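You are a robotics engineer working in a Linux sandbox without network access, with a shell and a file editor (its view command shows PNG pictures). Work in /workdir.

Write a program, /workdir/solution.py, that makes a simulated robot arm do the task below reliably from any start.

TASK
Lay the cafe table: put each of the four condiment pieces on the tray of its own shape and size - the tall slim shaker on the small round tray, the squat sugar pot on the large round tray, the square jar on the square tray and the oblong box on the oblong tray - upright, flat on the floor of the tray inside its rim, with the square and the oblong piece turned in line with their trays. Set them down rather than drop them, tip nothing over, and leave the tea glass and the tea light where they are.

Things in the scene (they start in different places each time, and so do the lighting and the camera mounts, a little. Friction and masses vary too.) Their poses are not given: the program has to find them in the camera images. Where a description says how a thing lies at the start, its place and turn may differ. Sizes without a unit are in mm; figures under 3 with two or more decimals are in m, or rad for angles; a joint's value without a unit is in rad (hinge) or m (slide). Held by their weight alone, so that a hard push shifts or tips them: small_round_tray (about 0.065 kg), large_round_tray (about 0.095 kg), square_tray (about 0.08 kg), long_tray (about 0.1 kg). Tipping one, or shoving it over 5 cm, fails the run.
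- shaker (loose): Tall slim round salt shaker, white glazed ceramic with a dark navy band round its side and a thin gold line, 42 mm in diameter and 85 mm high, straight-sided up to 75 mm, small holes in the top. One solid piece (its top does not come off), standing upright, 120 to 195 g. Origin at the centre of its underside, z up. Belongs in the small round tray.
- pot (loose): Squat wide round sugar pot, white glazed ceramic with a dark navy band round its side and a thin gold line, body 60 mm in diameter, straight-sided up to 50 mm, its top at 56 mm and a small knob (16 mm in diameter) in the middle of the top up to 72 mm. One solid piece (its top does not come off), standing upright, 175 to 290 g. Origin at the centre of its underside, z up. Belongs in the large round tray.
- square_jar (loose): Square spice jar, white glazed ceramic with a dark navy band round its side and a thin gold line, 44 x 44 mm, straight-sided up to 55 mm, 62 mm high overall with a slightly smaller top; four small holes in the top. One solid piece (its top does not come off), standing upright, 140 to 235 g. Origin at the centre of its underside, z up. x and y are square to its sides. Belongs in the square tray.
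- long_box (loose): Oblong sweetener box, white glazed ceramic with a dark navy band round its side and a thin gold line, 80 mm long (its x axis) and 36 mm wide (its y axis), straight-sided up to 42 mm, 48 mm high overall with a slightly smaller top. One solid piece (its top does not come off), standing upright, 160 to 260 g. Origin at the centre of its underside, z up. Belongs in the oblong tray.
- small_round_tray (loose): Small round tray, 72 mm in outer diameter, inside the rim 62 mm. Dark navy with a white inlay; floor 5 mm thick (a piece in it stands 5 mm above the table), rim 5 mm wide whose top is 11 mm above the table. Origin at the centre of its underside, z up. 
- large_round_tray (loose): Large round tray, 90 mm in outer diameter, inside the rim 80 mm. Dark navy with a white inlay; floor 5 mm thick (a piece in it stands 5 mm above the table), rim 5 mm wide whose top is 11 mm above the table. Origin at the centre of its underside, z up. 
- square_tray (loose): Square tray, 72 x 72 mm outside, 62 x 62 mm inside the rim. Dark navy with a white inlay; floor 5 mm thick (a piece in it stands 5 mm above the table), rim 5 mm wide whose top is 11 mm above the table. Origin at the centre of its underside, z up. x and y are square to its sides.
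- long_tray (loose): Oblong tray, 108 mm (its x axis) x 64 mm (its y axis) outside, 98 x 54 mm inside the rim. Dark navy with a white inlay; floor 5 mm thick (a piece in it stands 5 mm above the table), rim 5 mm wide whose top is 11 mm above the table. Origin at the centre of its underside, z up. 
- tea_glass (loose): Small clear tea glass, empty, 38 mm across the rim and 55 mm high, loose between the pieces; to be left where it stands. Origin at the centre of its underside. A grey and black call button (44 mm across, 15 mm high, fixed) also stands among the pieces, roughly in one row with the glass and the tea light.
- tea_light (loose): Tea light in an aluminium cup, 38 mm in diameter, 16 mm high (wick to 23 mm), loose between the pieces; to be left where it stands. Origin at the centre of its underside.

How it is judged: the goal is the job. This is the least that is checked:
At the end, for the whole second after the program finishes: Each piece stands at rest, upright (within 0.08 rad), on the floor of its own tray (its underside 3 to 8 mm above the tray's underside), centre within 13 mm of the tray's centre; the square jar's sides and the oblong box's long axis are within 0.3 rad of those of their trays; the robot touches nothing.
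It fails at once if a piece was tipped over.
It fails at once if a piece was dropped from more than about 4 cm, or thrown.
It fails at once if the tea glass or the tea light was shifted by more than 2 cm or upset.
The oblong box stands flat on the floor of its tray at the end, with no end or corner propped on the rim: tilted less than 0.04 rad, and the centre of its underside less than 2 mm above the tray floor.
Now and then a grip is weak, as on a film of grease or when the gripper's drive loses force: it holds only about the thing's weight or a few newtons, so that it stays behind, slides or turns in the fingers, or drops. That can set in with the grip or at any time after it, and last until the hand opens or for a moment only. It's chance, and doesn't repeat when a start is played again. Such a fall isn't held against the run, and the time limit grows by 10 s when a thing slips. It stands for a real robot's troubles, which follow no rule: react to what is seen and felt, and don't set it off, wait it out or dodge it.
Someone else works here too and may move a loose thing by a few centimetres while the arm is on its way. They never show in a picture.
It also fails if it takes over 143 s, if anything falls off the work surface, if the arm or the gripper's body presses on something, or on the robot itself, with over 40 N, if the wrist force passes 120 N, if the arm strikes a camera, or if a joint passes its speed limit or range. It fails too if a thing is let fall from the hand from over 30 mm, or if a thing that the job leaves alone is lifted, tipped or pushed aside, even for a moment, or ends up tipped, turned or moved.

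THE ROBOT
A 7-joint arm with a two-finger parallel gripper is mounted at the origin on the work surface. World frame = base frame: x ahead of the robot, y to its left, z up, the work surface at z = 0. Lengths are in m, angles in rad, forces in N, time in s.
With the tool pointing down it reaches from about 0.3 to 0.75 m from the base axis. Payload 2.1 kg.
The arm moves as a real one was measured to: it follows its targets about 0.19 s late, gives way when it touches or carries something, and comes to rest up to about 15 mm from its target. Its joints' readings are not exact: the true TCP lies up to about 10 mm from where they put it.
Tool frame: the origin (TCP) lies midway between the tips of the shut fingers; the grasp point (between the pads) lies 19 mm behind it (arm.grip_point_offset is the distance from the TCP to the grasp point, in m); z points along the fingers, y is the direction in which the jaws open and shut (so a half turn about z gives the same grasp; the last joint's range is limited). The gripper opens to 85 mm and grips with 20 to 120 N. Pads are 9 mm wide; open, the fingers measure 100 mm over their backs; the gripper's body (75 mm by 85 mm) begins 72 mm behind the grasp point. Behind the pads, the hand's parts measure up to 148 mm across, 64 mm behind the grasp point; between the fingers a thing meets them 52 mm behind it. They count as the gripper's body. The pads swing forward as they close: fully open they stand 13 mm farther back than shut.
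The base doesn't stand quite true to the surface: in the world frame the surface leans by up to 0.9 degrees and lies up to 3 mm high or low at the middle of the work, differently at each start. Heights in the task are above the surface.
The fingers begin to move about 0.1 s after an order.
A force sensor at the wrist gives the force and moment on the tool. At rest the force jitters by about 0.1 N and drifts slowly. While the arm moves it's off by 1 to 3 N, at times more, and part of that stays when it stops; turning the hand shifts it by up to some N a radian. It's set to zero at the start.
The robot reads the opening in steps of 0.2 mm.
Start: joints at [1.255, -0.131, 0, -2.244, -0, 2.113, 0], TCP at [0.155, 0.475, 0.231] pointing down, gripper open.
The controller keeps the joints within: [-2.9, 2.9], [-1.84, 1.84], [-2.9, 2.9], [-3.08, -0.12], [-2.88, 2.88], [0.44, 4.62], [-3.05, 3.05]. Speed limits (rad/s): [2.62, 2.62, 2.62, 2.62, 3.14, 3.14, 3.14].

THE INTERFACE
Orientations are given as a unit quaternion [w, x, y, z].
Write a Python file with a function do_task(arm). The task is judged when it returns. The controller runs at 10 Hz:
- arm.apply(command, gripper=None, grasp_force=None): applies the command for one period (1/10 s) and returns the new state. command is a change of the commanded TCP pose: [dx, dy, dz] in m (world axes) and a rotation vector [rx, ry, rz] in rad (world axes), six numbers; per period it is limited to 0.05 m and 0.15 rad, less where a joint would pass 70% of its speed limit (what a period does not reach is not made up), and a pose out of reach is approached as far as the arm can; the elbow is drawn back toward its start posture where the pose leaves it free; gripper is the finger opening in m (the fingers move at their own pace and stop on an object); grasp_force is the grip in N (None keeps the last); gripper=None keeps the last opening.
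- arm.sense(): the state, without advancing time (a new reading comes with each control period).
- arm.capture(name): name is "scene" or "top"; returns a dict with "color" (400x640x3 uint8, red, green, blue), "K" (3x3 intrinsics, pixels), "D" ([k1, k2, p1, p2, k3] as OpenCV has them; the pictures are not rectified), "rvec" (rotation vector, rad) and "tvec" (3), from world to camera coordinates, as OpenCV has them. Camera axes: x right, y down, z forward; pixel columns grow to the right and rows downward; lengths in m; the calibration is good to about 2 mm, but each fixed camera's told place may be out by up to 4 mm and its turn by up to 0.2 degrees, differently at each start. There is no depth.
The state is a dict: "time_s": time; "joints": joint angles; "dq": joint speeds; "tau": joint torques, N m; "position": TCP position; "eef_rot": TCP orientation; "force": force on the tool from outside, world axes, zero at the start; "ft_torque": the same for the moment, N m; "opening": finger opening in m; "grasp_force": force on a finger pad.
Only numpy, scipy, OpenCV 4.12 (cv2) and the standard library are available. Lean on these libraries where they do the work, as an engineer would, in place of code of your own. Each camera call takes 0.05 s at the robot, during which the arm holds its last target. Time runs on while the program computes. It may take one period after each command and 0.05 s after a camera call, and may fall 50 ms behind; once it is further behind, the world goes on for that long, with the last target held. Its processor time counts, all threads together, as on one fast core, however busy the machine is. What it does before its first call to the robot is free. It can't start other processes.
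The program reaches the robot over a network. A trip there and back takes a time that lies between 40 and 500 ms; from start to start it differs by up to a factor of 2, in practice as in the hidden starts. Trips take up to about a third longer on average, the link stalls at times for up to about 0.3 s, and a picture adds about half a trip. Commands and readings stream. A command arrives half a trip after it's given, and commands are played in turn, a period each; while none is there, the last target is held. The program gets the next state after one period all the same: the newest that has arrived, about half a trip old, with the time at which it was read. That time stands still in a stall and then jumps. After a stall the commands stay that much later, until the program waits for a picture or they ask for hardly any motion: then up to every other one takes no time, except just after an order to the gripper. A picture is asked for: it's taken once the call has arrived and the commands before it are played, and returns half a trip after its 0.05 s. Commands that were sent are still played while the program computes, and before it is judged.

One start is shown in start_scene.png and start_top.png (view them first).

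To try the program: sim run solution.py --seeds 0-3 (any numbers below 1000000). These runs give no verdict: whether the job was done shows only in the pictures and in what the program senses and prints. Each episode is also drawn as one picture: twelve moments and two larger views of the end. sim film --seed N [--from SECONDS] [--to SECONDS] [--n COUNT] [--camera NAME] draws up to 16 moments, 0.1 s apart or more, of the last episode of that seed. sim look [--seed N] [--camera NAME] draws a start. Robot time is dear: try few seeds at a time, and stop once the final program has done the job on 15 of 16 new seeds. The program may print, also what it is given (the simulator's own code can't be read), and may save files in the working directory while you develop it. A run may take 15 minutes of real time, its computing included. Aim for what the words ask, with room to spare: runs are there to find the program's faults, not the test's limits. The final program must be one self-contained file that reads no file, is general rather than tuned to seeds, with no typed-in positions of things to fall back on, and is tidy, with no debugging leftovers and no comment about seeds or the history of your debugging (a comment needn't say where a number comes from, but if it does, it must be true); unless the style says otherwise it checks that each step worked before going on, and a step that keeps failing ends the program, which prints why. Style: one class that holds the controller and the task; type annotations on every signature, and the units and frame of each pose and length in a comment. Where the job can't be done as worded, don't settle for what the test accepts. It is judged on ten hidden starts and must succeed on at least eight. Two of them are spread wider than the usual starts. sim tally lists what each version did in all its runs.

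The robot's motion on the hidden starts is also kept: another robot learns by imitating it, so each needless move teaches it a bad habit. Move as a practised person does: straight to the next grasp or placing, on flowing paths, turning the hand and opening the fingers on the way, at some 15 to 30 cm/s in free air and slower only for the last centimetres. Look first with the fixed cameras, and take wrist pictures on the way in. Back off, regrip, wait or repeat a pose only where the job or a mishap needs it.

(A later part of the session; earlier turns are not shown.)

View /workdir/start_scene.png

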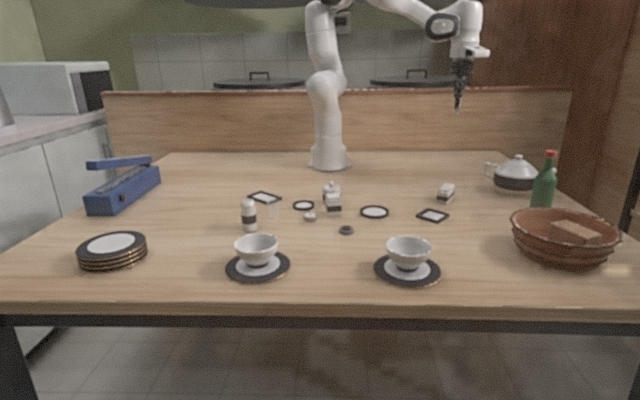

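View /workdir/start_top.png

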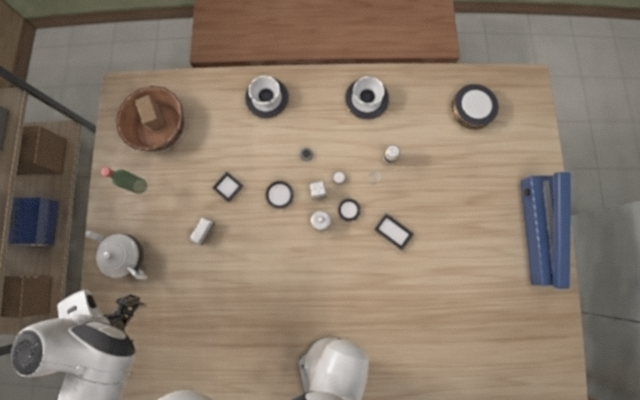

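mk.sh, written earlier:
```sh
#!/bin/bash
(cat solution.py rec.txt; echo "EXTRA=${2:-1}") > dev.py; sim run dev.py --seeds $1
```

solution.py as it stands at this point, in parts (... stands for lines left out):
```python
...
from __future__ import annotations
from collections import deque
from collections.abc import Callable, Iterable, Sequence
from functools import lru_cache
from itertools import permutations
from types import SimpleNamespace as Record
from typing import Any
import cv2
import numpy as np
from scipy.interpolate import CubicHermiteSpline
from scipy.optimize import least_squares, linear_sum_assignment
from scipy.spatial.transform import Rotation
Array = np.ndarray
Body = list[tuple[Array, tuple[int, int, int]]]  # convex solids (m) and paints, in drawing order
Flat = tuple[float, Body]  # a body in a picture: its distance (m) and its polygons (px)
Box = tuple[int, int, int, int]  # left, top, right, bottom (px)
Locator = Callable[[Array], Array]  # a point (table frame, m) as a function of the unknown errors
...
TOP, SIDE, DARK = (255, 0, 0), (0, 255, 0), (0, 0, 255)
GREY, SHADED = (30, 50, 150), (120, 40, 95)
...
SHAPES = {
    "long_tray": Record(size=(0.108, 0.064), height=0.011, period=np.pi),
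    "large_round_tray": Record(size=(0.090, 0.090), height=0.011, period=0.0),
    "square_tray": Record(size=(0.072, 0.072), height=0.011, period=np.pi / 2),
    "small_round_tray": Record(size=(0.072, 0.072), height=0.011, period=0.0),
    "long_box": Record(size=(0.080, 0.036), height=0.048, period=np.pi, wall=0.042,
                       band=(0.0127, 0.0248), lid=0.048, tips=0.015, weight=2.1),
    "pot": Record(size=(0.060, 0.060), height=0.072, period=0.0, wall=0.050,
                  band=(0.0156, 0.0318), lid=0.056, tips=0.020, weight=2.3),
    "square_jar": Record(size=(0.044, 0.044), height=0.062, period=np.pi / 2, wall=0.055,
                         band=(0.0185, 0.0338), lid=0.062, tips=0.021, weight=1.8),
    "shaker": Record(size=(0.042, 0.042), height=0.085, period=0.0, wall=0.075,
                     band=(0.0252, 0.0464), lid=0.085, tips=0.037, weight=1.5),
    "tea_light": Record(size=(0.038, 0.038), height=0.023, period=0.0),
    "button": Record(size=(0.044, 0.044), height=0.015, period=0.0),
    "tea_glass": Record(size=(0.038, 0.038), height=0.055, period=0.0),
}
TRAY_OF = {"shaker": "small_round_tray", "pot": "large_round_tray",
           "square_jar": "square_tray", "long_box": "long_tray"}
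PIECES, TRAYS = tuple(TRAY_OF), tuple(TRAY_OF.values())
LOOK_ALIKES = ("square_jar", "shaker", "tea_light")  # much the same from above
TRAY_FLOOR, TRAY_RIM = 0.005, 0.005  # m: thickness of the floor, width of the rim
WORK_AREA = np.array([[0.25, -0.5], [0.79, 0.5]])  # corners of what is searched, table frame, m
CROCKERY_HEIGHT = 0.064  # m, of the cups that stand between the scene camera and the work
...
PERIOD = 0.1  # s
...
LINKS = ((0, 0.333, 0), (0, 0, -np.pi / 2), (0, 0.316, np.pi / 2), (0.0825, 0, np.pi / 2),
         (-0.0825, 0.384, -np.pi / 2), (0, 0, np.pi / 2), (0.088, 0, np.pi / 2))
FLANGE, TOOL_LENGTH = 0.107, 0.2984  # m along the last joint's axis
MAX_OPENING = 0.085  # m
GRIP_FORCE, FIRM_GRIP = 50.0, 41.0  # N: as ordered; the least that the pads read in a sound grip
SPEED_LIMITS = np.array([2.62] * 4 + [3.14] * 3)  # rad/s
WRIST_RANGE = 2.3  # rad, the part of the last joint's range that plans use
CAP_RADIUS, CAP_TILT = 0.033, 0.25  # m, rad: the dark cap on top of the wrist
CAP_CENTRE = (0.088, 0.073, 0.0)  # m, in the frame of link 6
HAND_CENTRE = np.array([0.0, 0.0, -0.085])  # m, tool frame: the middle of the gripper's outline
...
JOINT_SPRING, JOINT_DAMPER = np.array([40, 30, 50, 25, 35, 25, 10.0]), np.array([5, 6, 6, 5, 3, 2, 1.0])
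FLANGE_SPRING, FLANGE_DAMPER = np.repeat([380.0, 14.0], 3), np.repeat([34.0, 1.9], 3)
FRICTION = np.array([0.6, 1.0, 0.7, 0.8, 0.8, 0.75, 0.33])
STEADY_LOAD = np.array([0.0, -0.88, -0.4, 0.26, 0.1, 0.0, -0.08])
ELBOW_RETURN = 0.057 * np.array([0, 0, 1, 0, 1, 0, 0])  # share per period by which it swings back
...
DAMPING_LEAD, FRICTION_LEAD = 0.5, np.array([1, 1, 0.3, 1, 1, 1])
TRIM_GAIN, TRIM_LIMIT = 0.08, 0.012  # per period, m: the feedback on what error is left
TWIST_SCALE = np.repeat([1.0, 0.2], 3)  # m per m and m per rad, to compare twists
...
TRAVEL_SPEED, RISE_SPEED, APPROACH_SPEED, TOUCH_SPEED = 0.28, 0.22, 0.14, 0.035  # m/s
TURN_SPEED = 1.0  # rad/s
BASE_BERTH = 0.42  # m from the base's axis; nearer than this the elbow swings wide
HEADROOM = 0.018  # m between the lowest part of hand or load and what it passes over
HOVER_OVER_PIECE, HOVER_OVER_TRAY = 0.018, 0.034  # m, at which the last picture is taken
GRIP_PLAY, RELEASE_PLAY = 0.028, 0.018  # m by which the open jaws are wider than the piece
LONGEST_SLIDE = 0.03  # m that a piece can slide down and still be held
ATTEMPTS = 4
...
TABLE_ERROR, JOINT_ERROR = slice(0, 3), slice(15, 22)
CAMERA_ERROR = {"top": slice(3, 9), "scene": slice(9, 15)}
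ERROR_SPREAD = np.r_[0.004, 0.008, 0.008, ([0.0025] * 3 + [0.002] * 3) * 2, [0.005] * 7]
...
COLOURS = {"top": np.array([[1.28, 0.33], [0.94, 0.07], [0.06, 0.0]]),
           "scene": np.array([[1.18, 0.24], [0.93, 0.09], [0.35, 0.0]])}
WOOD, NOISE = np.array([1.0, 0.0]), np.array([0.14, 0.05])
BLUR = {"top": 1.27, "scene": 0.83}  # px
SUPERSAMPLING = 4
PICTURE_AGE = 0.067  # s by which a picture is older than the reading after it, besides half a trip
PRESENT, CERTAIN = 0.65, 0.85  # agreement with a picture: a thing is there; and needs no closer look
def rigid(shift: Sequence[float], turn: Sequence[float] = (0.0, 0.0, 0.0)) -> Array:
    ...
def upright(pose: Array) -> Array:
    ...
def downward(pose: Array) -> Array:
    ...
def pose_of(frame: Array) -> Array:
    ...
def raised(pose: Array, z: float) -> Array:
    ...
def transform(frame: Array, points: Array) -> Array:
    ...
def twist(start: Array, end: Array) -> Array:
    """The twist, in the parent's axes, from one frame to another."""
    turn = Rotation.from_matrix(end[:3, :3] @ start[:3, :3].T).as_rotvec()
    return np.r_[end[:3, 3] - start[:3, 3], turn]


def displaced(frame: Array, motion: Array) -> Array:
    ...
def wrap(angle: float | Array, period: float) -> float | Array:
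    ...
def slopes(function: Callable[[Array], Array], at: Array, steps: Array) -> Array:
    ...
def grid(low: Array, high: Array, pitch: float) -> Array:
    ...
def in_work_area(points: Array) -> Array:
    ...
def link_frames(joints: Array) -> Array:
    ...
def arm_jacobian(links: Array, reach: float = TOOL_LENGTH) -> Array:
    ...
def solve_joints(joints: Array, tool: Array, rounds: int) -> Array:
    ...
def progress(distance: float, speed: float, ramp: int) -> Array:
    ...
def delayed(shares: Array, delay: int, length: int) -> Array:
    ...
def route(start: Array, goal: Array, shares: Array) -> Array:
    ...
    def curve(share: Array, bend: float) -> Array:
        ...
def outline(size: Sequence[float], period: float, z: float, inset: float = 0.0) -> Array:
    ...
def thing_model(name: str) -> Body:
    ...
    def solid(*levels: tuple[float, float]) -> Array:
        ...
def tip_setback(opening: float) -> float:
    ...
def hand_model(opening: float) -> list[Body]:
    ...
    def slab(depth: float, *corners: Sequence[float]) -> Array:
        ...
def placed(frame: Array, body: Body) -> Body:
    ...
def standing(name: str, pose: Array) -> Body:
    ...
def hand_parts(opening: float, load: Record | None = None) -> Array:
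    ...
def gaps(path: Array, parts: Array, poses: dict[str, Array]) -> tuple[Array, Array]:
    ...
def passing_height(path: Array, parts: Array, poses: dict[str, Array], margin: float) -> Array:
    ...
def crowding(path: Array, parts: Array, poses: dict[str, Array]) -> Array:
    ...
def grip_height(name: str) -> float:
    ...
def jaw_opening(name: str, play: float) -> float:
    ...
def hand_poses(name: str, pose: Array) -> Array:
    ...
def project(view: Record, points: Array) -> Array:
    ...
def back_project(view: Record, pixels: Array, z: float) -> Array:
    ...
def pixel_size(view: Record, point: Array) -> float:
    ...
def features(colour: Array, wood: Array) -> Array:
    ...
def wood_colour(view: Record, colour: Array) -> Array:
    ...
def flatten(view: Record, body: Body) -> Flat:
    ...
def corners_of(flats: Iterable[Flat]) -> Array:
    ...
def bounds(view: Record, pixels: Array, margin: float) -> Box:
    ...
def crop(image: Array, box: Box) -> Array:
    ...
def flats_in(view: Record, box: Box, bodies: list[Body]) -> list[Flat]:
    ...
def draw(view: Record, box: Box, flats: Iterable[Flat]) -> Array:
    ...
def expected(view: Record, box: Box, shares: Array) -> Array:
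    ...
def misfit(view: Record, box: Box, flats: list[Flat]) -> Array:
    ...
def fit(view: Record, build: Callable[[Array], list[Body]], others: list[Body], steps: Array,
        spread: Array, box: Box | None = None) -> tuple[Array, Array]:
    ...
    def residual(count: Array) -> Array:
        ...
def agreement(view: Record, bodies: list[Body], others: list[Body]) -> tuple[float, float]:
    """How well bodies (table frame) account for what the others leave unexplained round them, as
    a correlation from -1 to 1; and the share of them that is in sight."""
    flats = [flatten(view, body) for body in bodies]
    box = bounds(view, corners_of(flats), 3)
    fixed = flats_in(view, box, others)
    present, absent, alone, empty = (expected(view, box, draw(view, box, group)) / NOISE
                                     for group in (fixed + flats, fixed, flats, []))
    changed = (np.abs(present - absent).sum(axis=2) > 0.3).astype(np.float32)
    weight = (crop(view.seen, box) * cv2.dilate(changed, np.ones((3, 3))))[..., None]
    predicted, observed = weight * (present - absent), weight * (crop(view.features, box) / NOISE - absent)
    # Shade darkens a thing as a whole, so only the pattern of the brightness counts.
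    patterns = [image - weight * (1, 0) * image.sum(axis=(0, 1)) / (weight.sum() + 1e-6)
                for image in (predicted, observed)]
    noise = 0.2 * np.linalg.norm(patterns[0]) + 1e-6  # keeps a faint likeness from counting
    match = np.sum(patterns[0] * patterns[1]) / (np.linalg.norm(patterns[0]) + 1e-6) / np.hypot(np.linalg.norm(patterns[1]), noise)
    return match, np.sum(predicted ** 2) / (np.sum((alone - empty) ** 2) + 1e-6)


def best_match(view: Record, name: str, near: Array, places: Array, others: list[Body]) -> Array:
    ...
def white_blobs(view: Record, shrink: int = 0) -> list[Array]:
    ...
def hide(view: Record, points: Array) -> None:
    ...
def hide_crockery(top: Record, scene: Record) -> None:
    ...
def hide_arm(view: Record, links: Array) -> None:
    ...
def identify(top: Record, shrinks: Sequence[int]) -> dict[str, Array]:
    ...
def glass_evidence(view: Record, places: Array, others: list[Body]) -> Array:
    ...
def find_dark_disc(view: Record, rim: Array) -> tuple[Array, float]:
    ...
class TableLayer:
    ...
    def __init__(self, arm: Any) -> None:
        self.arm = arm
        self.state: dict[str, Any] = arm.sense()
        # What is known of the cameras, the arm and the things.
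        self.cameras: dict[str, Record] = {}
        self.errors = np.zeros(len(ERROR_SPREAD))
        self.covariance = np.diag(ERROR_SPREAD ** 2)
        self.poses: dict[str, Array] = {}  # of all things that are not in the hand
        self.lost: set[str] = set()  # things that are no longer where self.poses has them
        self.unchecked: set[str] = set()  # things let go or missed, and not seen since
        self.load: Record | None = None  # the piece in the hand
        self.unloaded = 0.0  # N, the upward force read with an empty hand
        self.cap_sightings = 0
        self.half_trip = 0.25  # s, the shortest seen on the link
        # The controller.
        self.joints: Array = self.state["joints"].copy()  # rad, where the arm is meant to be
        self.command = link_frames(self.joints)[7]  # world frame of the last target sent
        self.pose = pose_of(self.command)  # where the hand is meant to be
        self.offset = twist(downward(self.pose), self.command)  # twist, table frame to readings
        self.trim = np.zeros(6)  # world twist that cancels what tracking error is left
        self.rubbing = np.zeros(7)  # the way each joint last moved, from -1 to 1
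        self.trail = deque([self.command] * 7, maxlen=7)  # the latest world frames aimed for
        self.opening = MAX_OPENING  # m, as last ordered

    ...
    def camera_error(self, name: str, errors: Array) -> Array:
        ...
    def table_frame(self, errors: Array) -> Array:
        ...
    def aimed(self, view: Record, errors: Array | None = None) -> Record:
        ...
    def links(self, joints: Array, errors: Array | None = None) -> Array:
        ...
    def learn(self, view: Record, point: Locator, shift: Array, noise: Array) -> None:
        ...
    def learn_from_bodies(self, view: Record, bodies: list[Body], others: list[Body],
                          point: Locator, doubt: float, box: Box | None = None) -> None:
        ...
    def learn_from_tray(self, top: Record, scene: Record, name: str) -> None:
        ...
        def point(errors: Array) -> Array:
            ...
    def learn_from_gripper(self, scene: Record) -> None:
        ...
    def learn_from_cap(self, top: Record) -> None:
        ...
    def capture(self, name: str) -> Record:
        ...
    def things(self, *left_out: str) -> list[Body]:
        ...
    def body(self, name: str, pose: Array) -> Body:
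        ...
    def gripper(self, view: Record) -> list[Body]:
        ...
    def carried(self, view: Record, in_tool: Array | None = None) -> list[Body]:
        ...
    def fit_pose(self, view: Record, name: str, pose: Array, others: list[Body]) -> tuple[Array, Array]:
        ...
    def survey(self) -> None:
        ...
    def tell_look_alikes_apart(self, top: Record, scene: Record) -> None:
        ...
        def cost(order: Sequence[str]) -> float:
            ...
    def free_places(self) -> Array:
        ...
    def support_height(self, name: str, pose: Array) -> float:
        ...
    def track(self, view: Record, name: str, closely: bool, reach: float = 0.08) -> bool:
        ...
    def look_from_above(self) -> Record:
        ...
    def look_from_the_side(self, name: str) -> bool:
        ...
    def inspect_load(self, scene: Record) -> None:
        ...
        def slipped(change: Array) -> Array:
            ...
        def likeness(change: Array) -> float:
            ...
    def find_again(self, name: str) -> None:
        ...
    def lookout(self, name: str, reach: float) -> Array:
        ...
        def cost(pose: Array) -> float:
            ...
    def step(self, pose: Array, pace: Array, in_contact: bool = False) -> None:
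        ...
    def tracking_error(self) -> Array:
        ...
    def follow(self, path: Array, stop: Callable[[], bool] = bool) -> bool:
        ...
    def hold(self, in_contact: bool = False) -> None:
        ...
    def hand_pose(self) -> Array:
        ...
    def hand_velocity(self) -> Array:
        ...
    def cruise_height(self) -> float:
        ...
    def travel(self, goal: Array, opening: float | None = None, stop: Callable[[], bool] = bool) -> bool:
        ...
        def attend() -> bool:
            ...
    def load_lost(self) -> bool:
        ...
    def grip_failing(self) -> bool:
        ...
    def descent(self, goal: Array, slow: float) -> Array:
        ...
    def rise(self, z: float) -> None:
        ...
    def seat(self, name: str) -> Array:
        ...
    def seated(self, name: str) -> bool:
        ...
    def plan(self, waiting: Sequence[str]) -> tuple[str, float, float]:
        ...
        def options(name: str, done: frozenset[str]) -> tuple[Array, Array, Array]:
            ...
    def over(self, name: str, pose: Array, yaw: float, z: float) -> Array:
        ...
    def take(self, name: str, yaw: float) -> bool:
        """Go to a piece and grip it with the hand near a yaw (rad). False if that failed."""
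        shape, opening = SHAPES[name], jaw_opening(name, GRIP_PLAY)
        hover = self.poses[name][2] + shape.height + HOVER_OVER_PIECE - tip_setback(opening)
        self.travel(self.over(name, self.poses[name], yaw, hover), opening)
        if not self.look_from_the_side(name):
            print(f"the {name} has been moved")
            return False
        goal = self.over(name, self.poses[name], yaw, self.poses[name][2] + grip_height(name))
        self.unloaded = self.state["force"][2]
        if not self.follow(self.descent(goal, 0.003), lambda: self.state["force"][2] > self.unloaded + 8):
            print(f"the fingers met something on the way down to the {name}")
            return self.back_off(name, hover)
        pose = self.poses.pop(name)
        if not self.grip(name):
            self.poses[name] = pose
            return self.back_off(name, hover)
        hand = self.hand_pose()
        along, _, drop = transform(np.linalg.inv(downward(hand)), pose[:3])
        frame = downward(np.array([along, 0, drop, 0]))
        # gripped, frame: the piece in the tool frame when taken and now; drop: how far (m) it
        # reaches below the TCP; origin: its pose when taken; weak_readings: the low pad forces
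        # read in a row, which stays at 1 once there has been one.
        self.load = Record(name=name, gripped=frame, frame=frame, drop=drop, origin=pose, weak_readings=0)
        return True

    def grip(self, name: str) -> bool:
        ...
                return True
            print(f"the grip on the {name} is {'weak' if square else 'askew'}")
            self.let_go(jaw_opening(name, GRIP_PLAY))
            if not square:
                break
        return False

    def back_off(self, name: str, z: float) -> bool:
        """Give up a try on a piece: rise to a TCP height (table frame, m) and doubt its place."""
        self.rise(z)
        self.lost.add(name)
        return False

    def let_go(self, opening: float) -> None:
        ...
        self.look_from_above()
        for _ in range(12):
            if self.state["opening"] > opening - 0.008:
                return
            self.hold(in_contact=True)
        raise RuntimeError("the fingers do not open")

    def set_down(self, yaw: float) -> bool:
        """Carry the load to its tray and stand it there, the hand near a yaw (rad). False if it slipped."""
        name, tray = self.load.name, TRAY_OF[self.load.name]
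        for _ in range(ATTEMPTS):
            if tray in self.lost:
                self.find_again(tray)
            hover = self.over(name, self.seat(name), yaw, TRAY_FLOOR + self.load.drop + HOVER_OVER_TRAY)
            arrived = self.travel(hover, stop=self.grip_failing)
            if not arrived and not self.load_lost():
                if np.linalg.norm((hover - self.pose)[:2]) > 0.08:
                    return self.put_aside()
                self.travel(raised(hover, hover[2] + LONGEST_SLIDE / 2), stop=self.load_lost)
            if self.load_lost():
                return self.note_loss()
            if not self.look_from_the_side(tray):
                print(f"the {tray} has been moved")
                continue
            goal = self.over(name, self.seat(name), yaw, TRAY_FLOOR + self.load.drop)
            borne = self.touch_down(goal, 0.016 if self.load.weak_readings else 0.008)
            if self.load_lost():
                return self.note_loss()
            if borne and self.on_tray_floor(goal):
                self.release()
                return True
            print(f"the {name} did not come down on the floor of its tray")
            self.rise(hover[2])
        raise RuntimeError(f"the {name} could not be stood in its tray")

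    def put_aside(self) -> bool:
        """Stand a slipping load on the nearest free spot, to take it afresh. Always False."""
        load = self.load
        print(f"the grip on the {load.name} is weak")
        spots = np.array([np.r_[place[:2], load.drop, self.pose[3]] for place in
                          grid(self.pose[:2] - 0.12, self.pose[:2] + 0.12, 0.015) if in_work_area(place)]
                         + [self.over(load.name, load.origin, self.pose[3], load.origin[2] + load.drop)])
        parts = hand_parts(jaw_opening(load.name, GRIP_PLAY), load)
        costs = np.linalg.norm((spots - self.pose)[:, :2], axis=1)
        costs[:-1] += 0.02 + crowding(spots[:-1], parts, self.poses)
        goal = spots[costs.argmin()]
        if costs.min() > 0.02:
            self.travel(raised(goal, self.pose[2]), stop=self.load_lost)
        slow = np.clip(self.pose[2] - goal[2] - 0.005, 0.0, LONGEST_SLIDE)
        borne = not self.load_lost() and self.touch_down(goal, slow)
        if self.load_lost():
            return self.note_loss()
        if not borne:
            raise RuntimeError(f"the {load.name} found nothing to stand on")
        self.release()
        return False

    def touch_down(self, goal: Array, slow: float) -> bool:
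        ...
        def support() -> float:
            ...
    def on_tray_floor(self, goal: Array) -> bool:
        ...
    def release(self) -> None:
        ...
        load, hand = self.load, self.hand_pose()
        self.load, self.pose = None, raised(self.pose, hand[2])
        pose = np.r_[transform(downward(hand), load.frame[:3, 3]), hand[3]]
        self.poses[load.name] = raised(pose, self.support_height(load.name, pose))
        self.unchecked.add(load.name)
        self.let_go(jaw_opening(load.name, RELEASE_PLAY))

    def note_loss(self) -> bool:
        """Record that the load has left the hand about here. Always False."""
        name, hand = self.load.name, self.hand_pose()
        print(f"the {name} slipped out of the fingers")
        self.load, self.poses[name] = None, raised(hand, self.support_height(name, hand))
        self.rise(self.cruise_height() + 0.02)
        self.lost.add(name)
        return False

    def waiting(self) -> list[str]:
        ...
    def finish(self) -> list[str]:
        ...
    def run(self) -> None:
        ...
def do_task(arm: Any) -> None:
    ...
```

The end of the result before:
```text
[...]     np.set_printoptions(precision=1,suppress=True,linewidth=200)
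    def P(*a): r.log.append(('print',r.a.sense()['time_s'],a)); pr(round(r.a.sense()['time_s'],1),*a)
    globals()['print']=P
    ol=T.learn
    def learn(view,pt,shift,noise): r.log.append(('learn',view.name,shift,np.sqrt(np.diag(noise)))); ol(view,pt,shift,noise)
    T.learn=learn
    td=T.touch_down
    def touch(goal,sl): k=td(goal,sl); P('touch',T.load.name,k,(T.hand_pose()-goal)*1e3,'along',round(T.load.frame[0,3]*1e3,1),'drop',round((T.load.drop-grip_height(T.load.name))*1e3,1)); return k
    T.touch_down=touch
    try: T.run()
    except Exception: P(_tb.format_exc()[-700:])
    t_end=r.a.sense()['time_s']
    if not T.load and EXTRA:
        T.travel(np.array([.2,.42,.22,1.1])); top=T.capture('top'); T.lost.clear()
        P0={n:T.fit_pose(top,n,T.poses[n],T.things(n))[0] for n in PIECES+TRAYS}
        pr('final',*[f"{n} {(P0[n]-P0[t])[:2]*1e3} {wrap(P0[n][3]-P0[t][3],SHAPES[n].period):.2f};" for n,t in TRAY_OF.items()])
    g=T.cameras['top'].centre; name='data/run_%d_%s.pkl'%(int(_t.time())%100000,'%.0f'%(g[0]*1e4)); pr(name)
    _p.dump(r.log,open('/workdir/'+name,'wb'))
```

```bash
cd /workdir && cat -n solution.py | sed -n '985,1166p'
```

```bash
cd /workdir && ./mk.sh 16; ./mk.sh 22-24
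```

```text
   985	        def cost(pose: Array) -> float:
   986	            """The way there (m), plus a charge for what the arm would still cover."""
   987	            view.seen = np.ones_like(view.seen)
   988	            hide_arm(view, self.links(solve_joints(self.joints, downward(pose), 5)))
   989	            return np.linalg.norm(pose - self.pose) + 2 * (1 - crop(view.seen, box).mean())
   990	
   991	        return min([raised(self.pose, height)] + candidates, key=cost)
   992	
   993	    # ------------------------------------------------------------ moving
   994	
   995	    def step(self, pose: Array, pace: Array, in_contact: bool = False) -> None:
   996	        """Steer for one period toward a hand pose that is changing at `pace` (m/s, rad/s)."""
   997	        links = link_frames(self.joints)
   998	        self.offset += 0.4 * (twist(self.links(self.joints)[7], links[7]) - self.offset)
   999	        aim = displaced(downward(pose), self.offset)
  1000	        jacobian, flange = arm_jacobian(links), arm_jacobian(links, FLANGE)
  1001	        inverse = np.linalg.pinv(jacobian, 0.01)
  1002	        swing = (inverse @ jacobian - np.eye(7)) @ (ELBOW_RETURN * self.joints)
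  1003	        joints = solve_joints(self.joints + swing, aim, 2)
  1004	        # Lead the aim by as much as damping, friction and load would hold the arm back.
  1005	        self.rubbing = np.clip(self.rubbing + (joints - self.joints) / 0.002, -1, 1)
  1006	        spring = np.diag(JOINT_SPRING) + flange.T * FLANGE_SPRING @ flange
  1007	        damper = np.diag(JOINT_DAMPER) + flange.T * FLANGE_DAMPER @ flange
  1008	        weight = SHAPES[self.load.name].weight if self.load and not in_contact else 0.0
  1009	        give = jacobian @ np.linalg.inv(spring)
  1010	        drag = DAMPING_LEAD * damper @ inverse @ np.r_[pace[:3], 0, 0, pace[3]]
  1011	        lead = give @ (drag + STEADY_LOAD + weight * jacobian[2]) + FRICTION_LEAD * (give @ (FRICTION * self.rubbing))
  1012	        if np.linalg.norm(pace[:2]) > 0.1:
  1013	            self.trim *= 0.8
  1014	        elif not in_contact:
  1015	            limit = TRIM_LIMIT / TWIST_SCALE
  1016	            self.trim = np.clip(self.trim + TRIM_GAIN * self.tracking_error(), -limit, limit)
  1017	        move = twist(self.command, displaced(aim, lead + self.trim))
  1018	        # Ask for no more than a period can do, so that the commanded pose stays known.
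  1019	        rates = np.linalg.pinv(arm_jacobian(link_frames(self.state["joints"])), 0.01) @ move / PERIOD
  1020	        move /= max(1.0, np.linalg.norm(move[:3]) / 0.049, np.linalg.norm(move[3:]) / 0.148,
  1021	                    np.max(np.abs(rates) / SPEED_LIMITS) / 0.6)
  1022	        self.state = self.arm.apply(move, gripper=self.opening, grasp_force=GRIP_FORCE)
  1023	        self.command, self.joints, self.pose = displaced(self.command, move), joints, pose
  1024	        self.trail.append(aim)
  1025	        if self.load:
  1026	            weak = self.state["grasp_force"] < FIRM_GRIP
  1027	            self.load.weak_readings = self.load.weak_readings + 1 if weak else min(self.load.weak_readings, 1)
  1028	
  1029	    def tracking_error(self) -> Array:
  1030	        """The world twist from the hand to the nearest point of its recent path, which the
  1031	        link's delay does not affect."""
  1032	        hand = link_frames(self.state["joints"])[7]
  1033	        errors = np.array([twist(hand, aim) for aim in self.trail]) * TWIST_SCALE
  1034	        legs = np.diff(errors, axis=0)
  1035	        along = -np.sum(errors[:-1] * legs, axis=1) / (np.sum(legs ** 2, axis=1) + 1e-12)
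  1036	        nearest = errors[:-1] + np.clip(along, 0, 1)[:, None] * legs
  1037	        return nearest[np.linalg.norm(nearest, axis=1).argmin()] / TWIST_SCALE
  1038	
  1039	    def follow(self, path: Array, stop: Callable[[], bool] = bool) -> bool:
  1040	        """Go through hand poses, one per period. False if `stop` ended it early."""
  1041	        padded = np.vstack([self.pose, path])
  1042	        paces = np.vstack([(padded[2:] - padded[:-2]) / (2 * PERIOD), np.zeros(4)])
  1043	        for pose, pace in zip(path, paces):
  1044	            self.step(pose, pace)
  1045	            if stop():
  1046	                # Stop rising or sinking at once, and brake a level move over two periods.
  1047	                level = pace * (1, 1, 0, 1)
  1048	                if np.linalg.norm(level[:2]) > 0.1:
  1049	                    self.step(self.pose + 0.6 * PERIOD * level, 0.4 * level)
  1050	                    self.step(self.pose + 0.2 * PERIOD * level, 0 * level)
  1051	                return False
  1052	        return True
  1053	
  1054	    def hold(self, in_contact: bool = False) -> None:
  1055	        """Stay for one period."""
  1056	        self.step(self.pose, np.zeros(4), in_contact)
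  1057	
  1058	    def hand_pose(self) -> Array:
  1059	        """Where the hand truly is."""
  1060	        pose = pose_of(self.links(self.state["joints"])[7])
  1061	        return np.r_[pose[:3], self.pose[3] + wrap(pose[3] - self.pose[3], 2 * np.pi)]
  1062	
  1063	    def hand_velocity(self) -> Array:
  1064	        """The TCP's velocity (world frame, m/s)."""
  1065	        return arm_jacobian(link_frames(self.state["joints"]))[:3] @ self.state["dq"]
  1066	
  1067	    def cruise_height(self) -> float:
  1068	        """The least TCP height (table frame, m) for travel, which clears the glass wherever it is."""
  1069	        return SHAPES["tea_glass"].height + HEADROOM + (self.load.drop if self.load else 0.0)
  1070	
  1071	    def travel(self, goal: Array, opening: float | None = None, stop: Callable[[], bool] = bool) -> bool:
  1072	        """Rise, cross and sink to a hand pose in one arc, setting the fingers to an opening (m)
  1073	        on the way. False if `stop` ended it early."""
  1074	        start, turn = self.pose, abs(goal[3] - self.pose[3])
  1075	        distance = np.linalg.norm(np.diff(route(start, goal, np.linspace(0, 1, 11))[:, :2], axis=0), axis=1).sum()
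  1076	        across = progress(max(distance, turn * TRAVEL_SPEED / TURN_SPEED), TRAVEL_SPEED, 6)
  1077	        line = route(start, goal, across)
  1078	        parts = hand_parts(max(self.state["opening"], opening or 0.0), self.load)
  1079	        parts[0, 2] = tip_setback(min(self.state["opening"], opening or 1.0))
  1080	        peak = max(start[2], goal[2], passing_height(line, parts, self.poses, 0.04).max() + HEADROOM,
  1081	                   self.cruise_height() if distance > 0.06 else 0.0)
  1082	        floor = np.minimum(passing_height(line, parts, self.poses, 0.024) + HEADROOM / 2, peak)
  1083	        # A piece that stays behind must be clear of the fingers before they move off.
  1084	        clear = SHAPES[self.load.name].height if self.load else 0.0
  1085	        floor = np.where(across < 0.5, np.maximum(floor, min(clear, peak)), np.maximum(floor, goal[2]))
  1086	        away = (distance + 0.05 * turn) * np.minimum(across, 1 - across) > 0.003
  1087	        up, down = progress(peak - start[2], RISE_SPEED, 4), progress(peak - goal[2], RISE_SPEED, 5)
  1088	        # Cross as early, and then sink as early, as the things underneath allow.
  1089	        for wait in range(len(up) + 1):
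  1090	            length = max(wait + len(across), len(up)) + len(down) + 2
  1091	            height = start[2] + (peak - start[2]) * delayed(up, 0, length)
  1092	            if (height[wait:wait + len(across)] > floor - 1e-6)[away].all():
  1093	                break
  1094	        for sink in range(max(0, wait + len(across) + 2 - len(down), len(up) - len(down)), length - len(down) + 1):
  1095	            heights = height - (peak - goal[2]) * delayed(down, sink, length)
  1096	            if (heights[wait:wait + len(across)] > floor - 1e-6)[away].all():
  1097	                break
  1098	        path = route(start, goal, delayed(across, wait, length))
  1099	        path[:, 2] = heights
  1100	        path = path[:sink + len(down)]
  1101	
  1102	        def attend() -> bool:
  1103	            """Set the fingers once they are up; tell whether to stop."""
  1104	            if opening and self.pose[2] >= floor[0]:
  1105	                self.opening = opening
  1106	            return stop()
  1107	
  1108	        arrived = self.follow(path, attend)
  1109	        self.opening = opening or self.opening
  1110	        return arrived
  1111	
  1112	    def load_lost(self) -> bool:
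  1113	        """Whether the fingers have shut on nothing where there should be a piece."""
  1114	        return bool(self.load) and self.state["opening"] < 0.010
  1115	
  1116	    def grip_failing(self) -> bool:
  1117	        """Whether the load is gone, or the pads' force has been low for more than a moment."""
  1118	        return self.load_lost() or self.load.weak_readings >= 2
  1119	
  1120	    def descent(self, goal: Array, slow: float) -> Array:
  1121	        """Hand poses straight down to a goal, lining up first and creeping the last `slow` (m)."""
  1122	        shift = (goal - self.pose) * (1, 1, 0, 1)
  1123	        across = progress(np.linalg.norm(shift * (1, 1, 0, 0.1)), 0.1, 3)
  1124	        fast, creep = progress(self.pose[2] - goal[2] - slow, APPROACH_SPEED, 4), progress(slow, TOUCH_SPEED, 2)
  1125	        wait = len(across) - 3
  1126	        onset = wait + len(fast) - 2
  1127	        length = onset + len(creep)
  1128	        path = self.pose + delayed(across, 0, length)[:, None] * shift
  1129	        path[:, 2] -= (self.pose[2] - goal[2] - slow) * delayed(fast, wait, length) + slow * delayed(creep, onset, length)
  1130	        return path
  1131	
  1132	    def rise(self, z: float) -> None:
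  1133	        """Go straight up to a TCP height (table frame, m)."""
  1134	        climb = z - self.pose[2]
  1135	        if climb > 0:
  1136	            self.follow(self.pose + progress(climb, RISE_SPEED, 4)[:, None] * (0, 0, climb, 0))
  1137	
  1138	    # ------------------------------------------------------------ the task
  1139	
  1140	    def seat(self, name: str) -> Array:
  1141	        """The pose that a piece is to have."""
  1142	        return raised(self.poses[TRAY_OF[name]], TRAY_FLOOR)
  1143	
  1144	    def seated(self, name: str) -> bool:
  1145	        """Whether a piece stands inside its tray's rim."""
  1146	        shape, tray = SHAPES[name], SHAPES[TRAY_OF[name]]
  1147	        local = pose_of(np.linalg.inv(upright(self.seat(name))) @ upright(self.poses[name]))
  1148	        local[3] = wrap(local[3], shape.period)
  1149	        edge = transform(upright(local), outline(shape.size, shape.period, 0))[:, :2]
  1150	        extent = np.abs(edge).max(axis=0) if shape.period else np.linalg.norm(edge, axis=1).max()
  1151	        return bool(np.all(extent < np.array(tray.size) / 2 - TRAY_RIM))
  1152	
  1153	    def plan(self, waiting: Sequence[str]) -> tuple[str, float, float]:
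  1154	        """The piece to fetch next and the hand's yaws (rad) to take it and to set it down, such
  1155	        that the whole remaining job is short and keeps clear of things."""
  1156	
  1157	        @lru_cache(maxsize=None)
  1158	        def options(name: str, done: frozenset[str]) -> tuple[Array, Array, Array]:
  1159	            """Hand poses to take and to set down a piece, and the cost (m) of each pair."""
  1160	            poses = {other: self.seat(other) if other in done else pose for other, pose in self.poses.items()
  1161	                     if other not in (name, TRAY_OF[name])}
  1162	            takes, puts = hand_poses(name, self.poses[name]), hand_poses(name, self.seat(name))
  1163	            return takes, puts, (crowding(takes, hand_parts(jaw_opening(name, GRIP_PLAY)), poses)[:, None]
  1164	                                 + crowding(puts, hand_parts(jaw_opening(name, RELEASE_PLAY)), poses)
  1165	                                 + 0.12 * np.abs(takes[:, 3:] - puts[:, 3])
  1166	                                 + 0.01 * np.abs(puts[:, 3]))
```

```text
seed 16: ran (36.63 s, 0.82 s of it while the program computed)
  peaks (forces smoothed over 0.04 s; joint_speed as a share of its limit): {'wrist_N': 9.22, 'joint_speed': 0.32}; upsets: ['shaker was moved 20 mm at 3.7 s']
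  printed:
    10.3 touch long_box True [-2.   2.9 -1.1 -5.4] along -1.0 drop 1.7
    17.3 touch pot True [-1.3 -0.4 -1.  -2.7] along -0.6 drop -0.8
    24.9 touch shaker True [ 0.5 -1.3 -0.3  1.1] along 0.1 drop -0.4
    31.7 touch square_jar True [-0.9 -2.8 -0.8 -2.4] along -0.2 drop 1.3
    33.2 all four pieces stand on their trays
    final shaker [ 1.1 -2.3] 0.00; pot [-1.7 -1.6] -0.00; square_jar [ 0.3 -1.3] -0.01; long_box [-2.7  2.6] -0.01;
    data/run_21923_2664.pkl
seed 16 drawn, picture: /workdir/pics/film_37_16.png
1 run
seed 22: ran (35.26 s, 1.33 s of it while the program computed)
  peaks (forces smoothed over 0.04 s; joint_speed as a share of its limit): {'wrist_N': 9.63, 'joint_speed': 0.39}
  printed:
    8.4 touch square_jar True [-0.2 -0.2  0.3 -1.4] along -1.1 drop -0.7
    16.4 touch long_box True [-0.4 -0.1 -0.1  5.7] along -1.3 drop 1.9
    23.0 touch pot True [ 1.3  0.8 -0.5 -1.3] along 0.5 drop 2.0
    29.6 touch shaker True [-1.4 -1.6 -0.9 -1.5] along 1.5 drop 0.9
    31.1 all four pieces stand on their trays
    final shaker [-0.4  0.1] -0.00; pot [4.  2.1] -0.00; square_jar [-1.6  2.8] -0.00; long_box [-4.2  3.1] 0.01;
    data/run_21970_2642.pkl
seed 23: ran (34.43 s, 0.95 s of it while the program computed)
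  peaks (forces smoothed over 0.04 s; joint_speed as a share of its limit): {'wrist_N': 9.48, 'joint_speed': 0.39}; upsets: ['shaker was moved 27 mm at 2.6 s']
  printed:
    7.5 touch square_jar True [-0.7 -3.2 -1.6 -1.7] along -2.3 drop 0.0
    14.3 touch shaker True [-1.8  0.2 -0.9  5.5] along 1.6 drop -0.9
    21.2 touch long_box True [ 0.2  0.3  0.8 -0.3] along -0.9 drop 1.7
    27.6 touch pot True [ 0.8 -1.1  0.3 -5. ] along 0.2 drop 1.5
    28.9 all four pieces stand on their trays
    final shaker [0.1 5. ] 0.00; pot [3.  1.7] -0.00; square_jar [ 3.2 -2. ] 0.02; long_box [-2.3  3.2] -0.01;
    data/run_21972_2682.pkl
seed 24: ran (35.54 s, 1.01 s of it while the program computed)
  peaks (forces smoothed over 0.04 s; joint_speed as a share of its limit): {'wrist_N': 10.56, 'joint_speed': 0.35}; upsets: ['shaker was moved 35 mm at 3.0 s']
  printed:
    7.9 touch pot True [-0.4 -2.5 -1.6  1.9] along -2.3 drop 2.0
    15.3 touch long_box True [-0.8  0.  -2.4 -1.8] along 1.2 drop -1.8
    22.8 touch shaker True [-1.6  1.6 -2.7 -0.1] along 2.6 drop -3.1
    29.1 touch square_jar True [ 1.  -0.1  1.1 -2.9] along 0.7 drop -1.1
    30.5 all four pieces stand on their trays
    final shaker [0.7 6.3] -0.00; pot [1.2 4.2] -0.00; square_jar [1.3 3.3] 0.02; long_box [-1.8  4.4] -0.05;
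    data/run_21972_2634.pkl
seed 22 drawn, picture: /workdir/pics/film_40_22.png
seed 23 drawn, picture: /workdir/pics/film_40_23.png
seed 24 drawn, picture: /workdir/pics/film_40_24.png
3 run
```

```bash
cd /workdir && cat ed.py; cat > e_t.py <<'EOF'
from ed import *
rep('''    def set_down(self, yaw: float) -> bool:
        """Carry the load to its tray and stand it there, the hand near a yaw (rad). False if it slipped."""''',
'''    def set_down(self, yaw: float) -> None:
        """Carry the load to its tray and stand it there with the hand near a yaw (rad). A load
        that slips on the way is left on the table for another try."""''')
rep('''                self.release()
                return True
            print(f"the {name} did not''','''                return self.release()
            print(f"the {name} did not''')
rep('''    def put_aside(self) -> bool:
        """Stand a slipping load on the nearest free spot, to take it afresh. Always False."""''',
'''    def put_aside(self) -> None:
        """Stand a slipping load on the nearest free spot, to take it afresh."""''')
rep('''        self.release()
        return False

    def touch_down''','''        self.release()

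    def touch_down''')
rep('''    def note_loss(self) -> bool:
        """Record that the load has left the hand about here. Always False."""''',
'''    def note_loss(self) -> None:
        """Record that the load has left the hand about here, and lift the hand clear."""''')
rep('''        self.rise(self.cruise_height() + 0.02)
        self.lost.add(name)
        return False
''','''        self.rise(self.cruise_height() + 0.02)
        self.lost.add(name)
''')
rep('''            print(f"the fingers met something on the way down to the {name}")
            return self.back_off(name, hover)''','''            print(f"the fingers met something on the way down to the {name}")
            self.back_off(name, hover)
            return False''')
rep('''            self.poses[name] = pose
            return self.back_off(name, hover)''','''            self.poses[name] = pose
            self.back_off(name, hover)
            return False''')
rep('''    def back_off(self, name: str, z: float) -> bool:''','''    def back_off(self, name: str, z: float) -> None:''')
rep('''        self.rise(z)
        self.lost.add(name)
        return False
''','''        self.rise(z)
        self.lost.add(name)
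''')
rep('''    noise = 0.2 * np.linalg.norm(patterns[0]) + 1e-6  # keeps a faint likeness from counting
    match = np.sum(patterns[0] * patterns[1]) / (np.linalg.norm(patterns[0]) + 1e-6) / np.hypot(np.linalg.norm(patterns[1]), noise)
''','''    sizes = [np.linalg.norm(pattern) + 1e-6 for pattern in patterns]
    noise = 0.2 * sizes[0]  # keeps a faint likeness from counting
    match = np.sum(patterns[0] * patterns[1]) / (sizes[0] * np.hypot(sizes[1], noise))
''')
rep('''        path[:, 2] -= (self.pose[2] - goal[2] - slow) * delayed(fast, wait, length) + slow * delayed(creep, onset, length)
''','''        path[:, 2] -= brisk * delayed(fast, wait, length) + slow * delayed(creep, onset, length)
''')
rep('''        fast, creep = progress(self.pose[2] - goal[2] - slow, APPROACH_SPEED, 4), progress(slow, TOUCH_SPEED, 2)
''','''        brisk = self.pose[2] - goal[2] - slow
        fast, creep = progress(brisk, APPROACH_SPEED, 4), progress(slow, TOUCH_SPEED, 2)
''')
rep('''    """The twist, in the parent's axes, from one frame to another."""''','''    """The twist, in the parent's axes, from one frame to another."""''')
rep('''        self.poses: dict[str, Array] = {}  # of all things that are not in the hand''','''        self.poses: dict[str, Array] = {}  # table frame (m, rad), of all things not in the hand''')
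rep('''self.half_trip = 0.25  # s, the shortest seen on the link''','''self.half_trip = 0.25  # s, the link's one-way delay: an upper bound until it is measured''')
rep('''self.pose = pose_of(self.command)  # where the hand is meant to be''','''self.pose = pose_of(self.command)  # table frame (m, rad), where the hand is meant to be''')
rep('''"""Where the hand truly is."""''','''"""The hand's true pose (table frame, m and rad)."""''')
rep('''"""The pose that a piece is to have."""''','''"""The pose (table frame, m and rad) that a piece is to have."""''')
save()
EOF
python e_t.py; awk 'length>120{print FILENAME": "FNR": "length}' solution.py; python -m pyflakes solution.py 2>&1 | head; python - <<'EOF'
import ast,re
src=open('/workdir/solution.py').read(); t=ast.parse(src)
for n in ast.walk(t):
    if isinstance(n,ast.FunctionDef):
        if n.returns is None or any(a.annotation is None and a.arg!='self' for a in n.args.args) or not ast.get_docstring(n): print('ann/doc',n.name)
        if len(re.findall(r'\b'+n.name+r'\b',src))<2: print('unused',n.name)
for w in set(re.findall(r'\b[A-Z][A-Z_]{2,}\b',src)):
    if len(re.findall(r'\b'+w+r'\b',src))<2: print('once',w)
EOF
```

View /workdir/pics/film_37_16.png

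```text
s=open('solution.py').read()
def rep(a,b):
    global s
    assert s.count(a)==1,(a,s.count(a)); s=s.replace(a,b)
def between(a,b,new):
    global s
    i=s.index(a);j=s.index(b,i);s=s[:i]+new+s[j:]
def save(): open('solution.py','w').write(s)
unused do_task
ann/doc __init__
unused __init__
once INTER_AREA
once MORPH_ELLIPSE
once RETR_EXTERNAL
once INTER_NEAREST
once INTER_CUBIC
once CHAIN_APPROX_NONE
```

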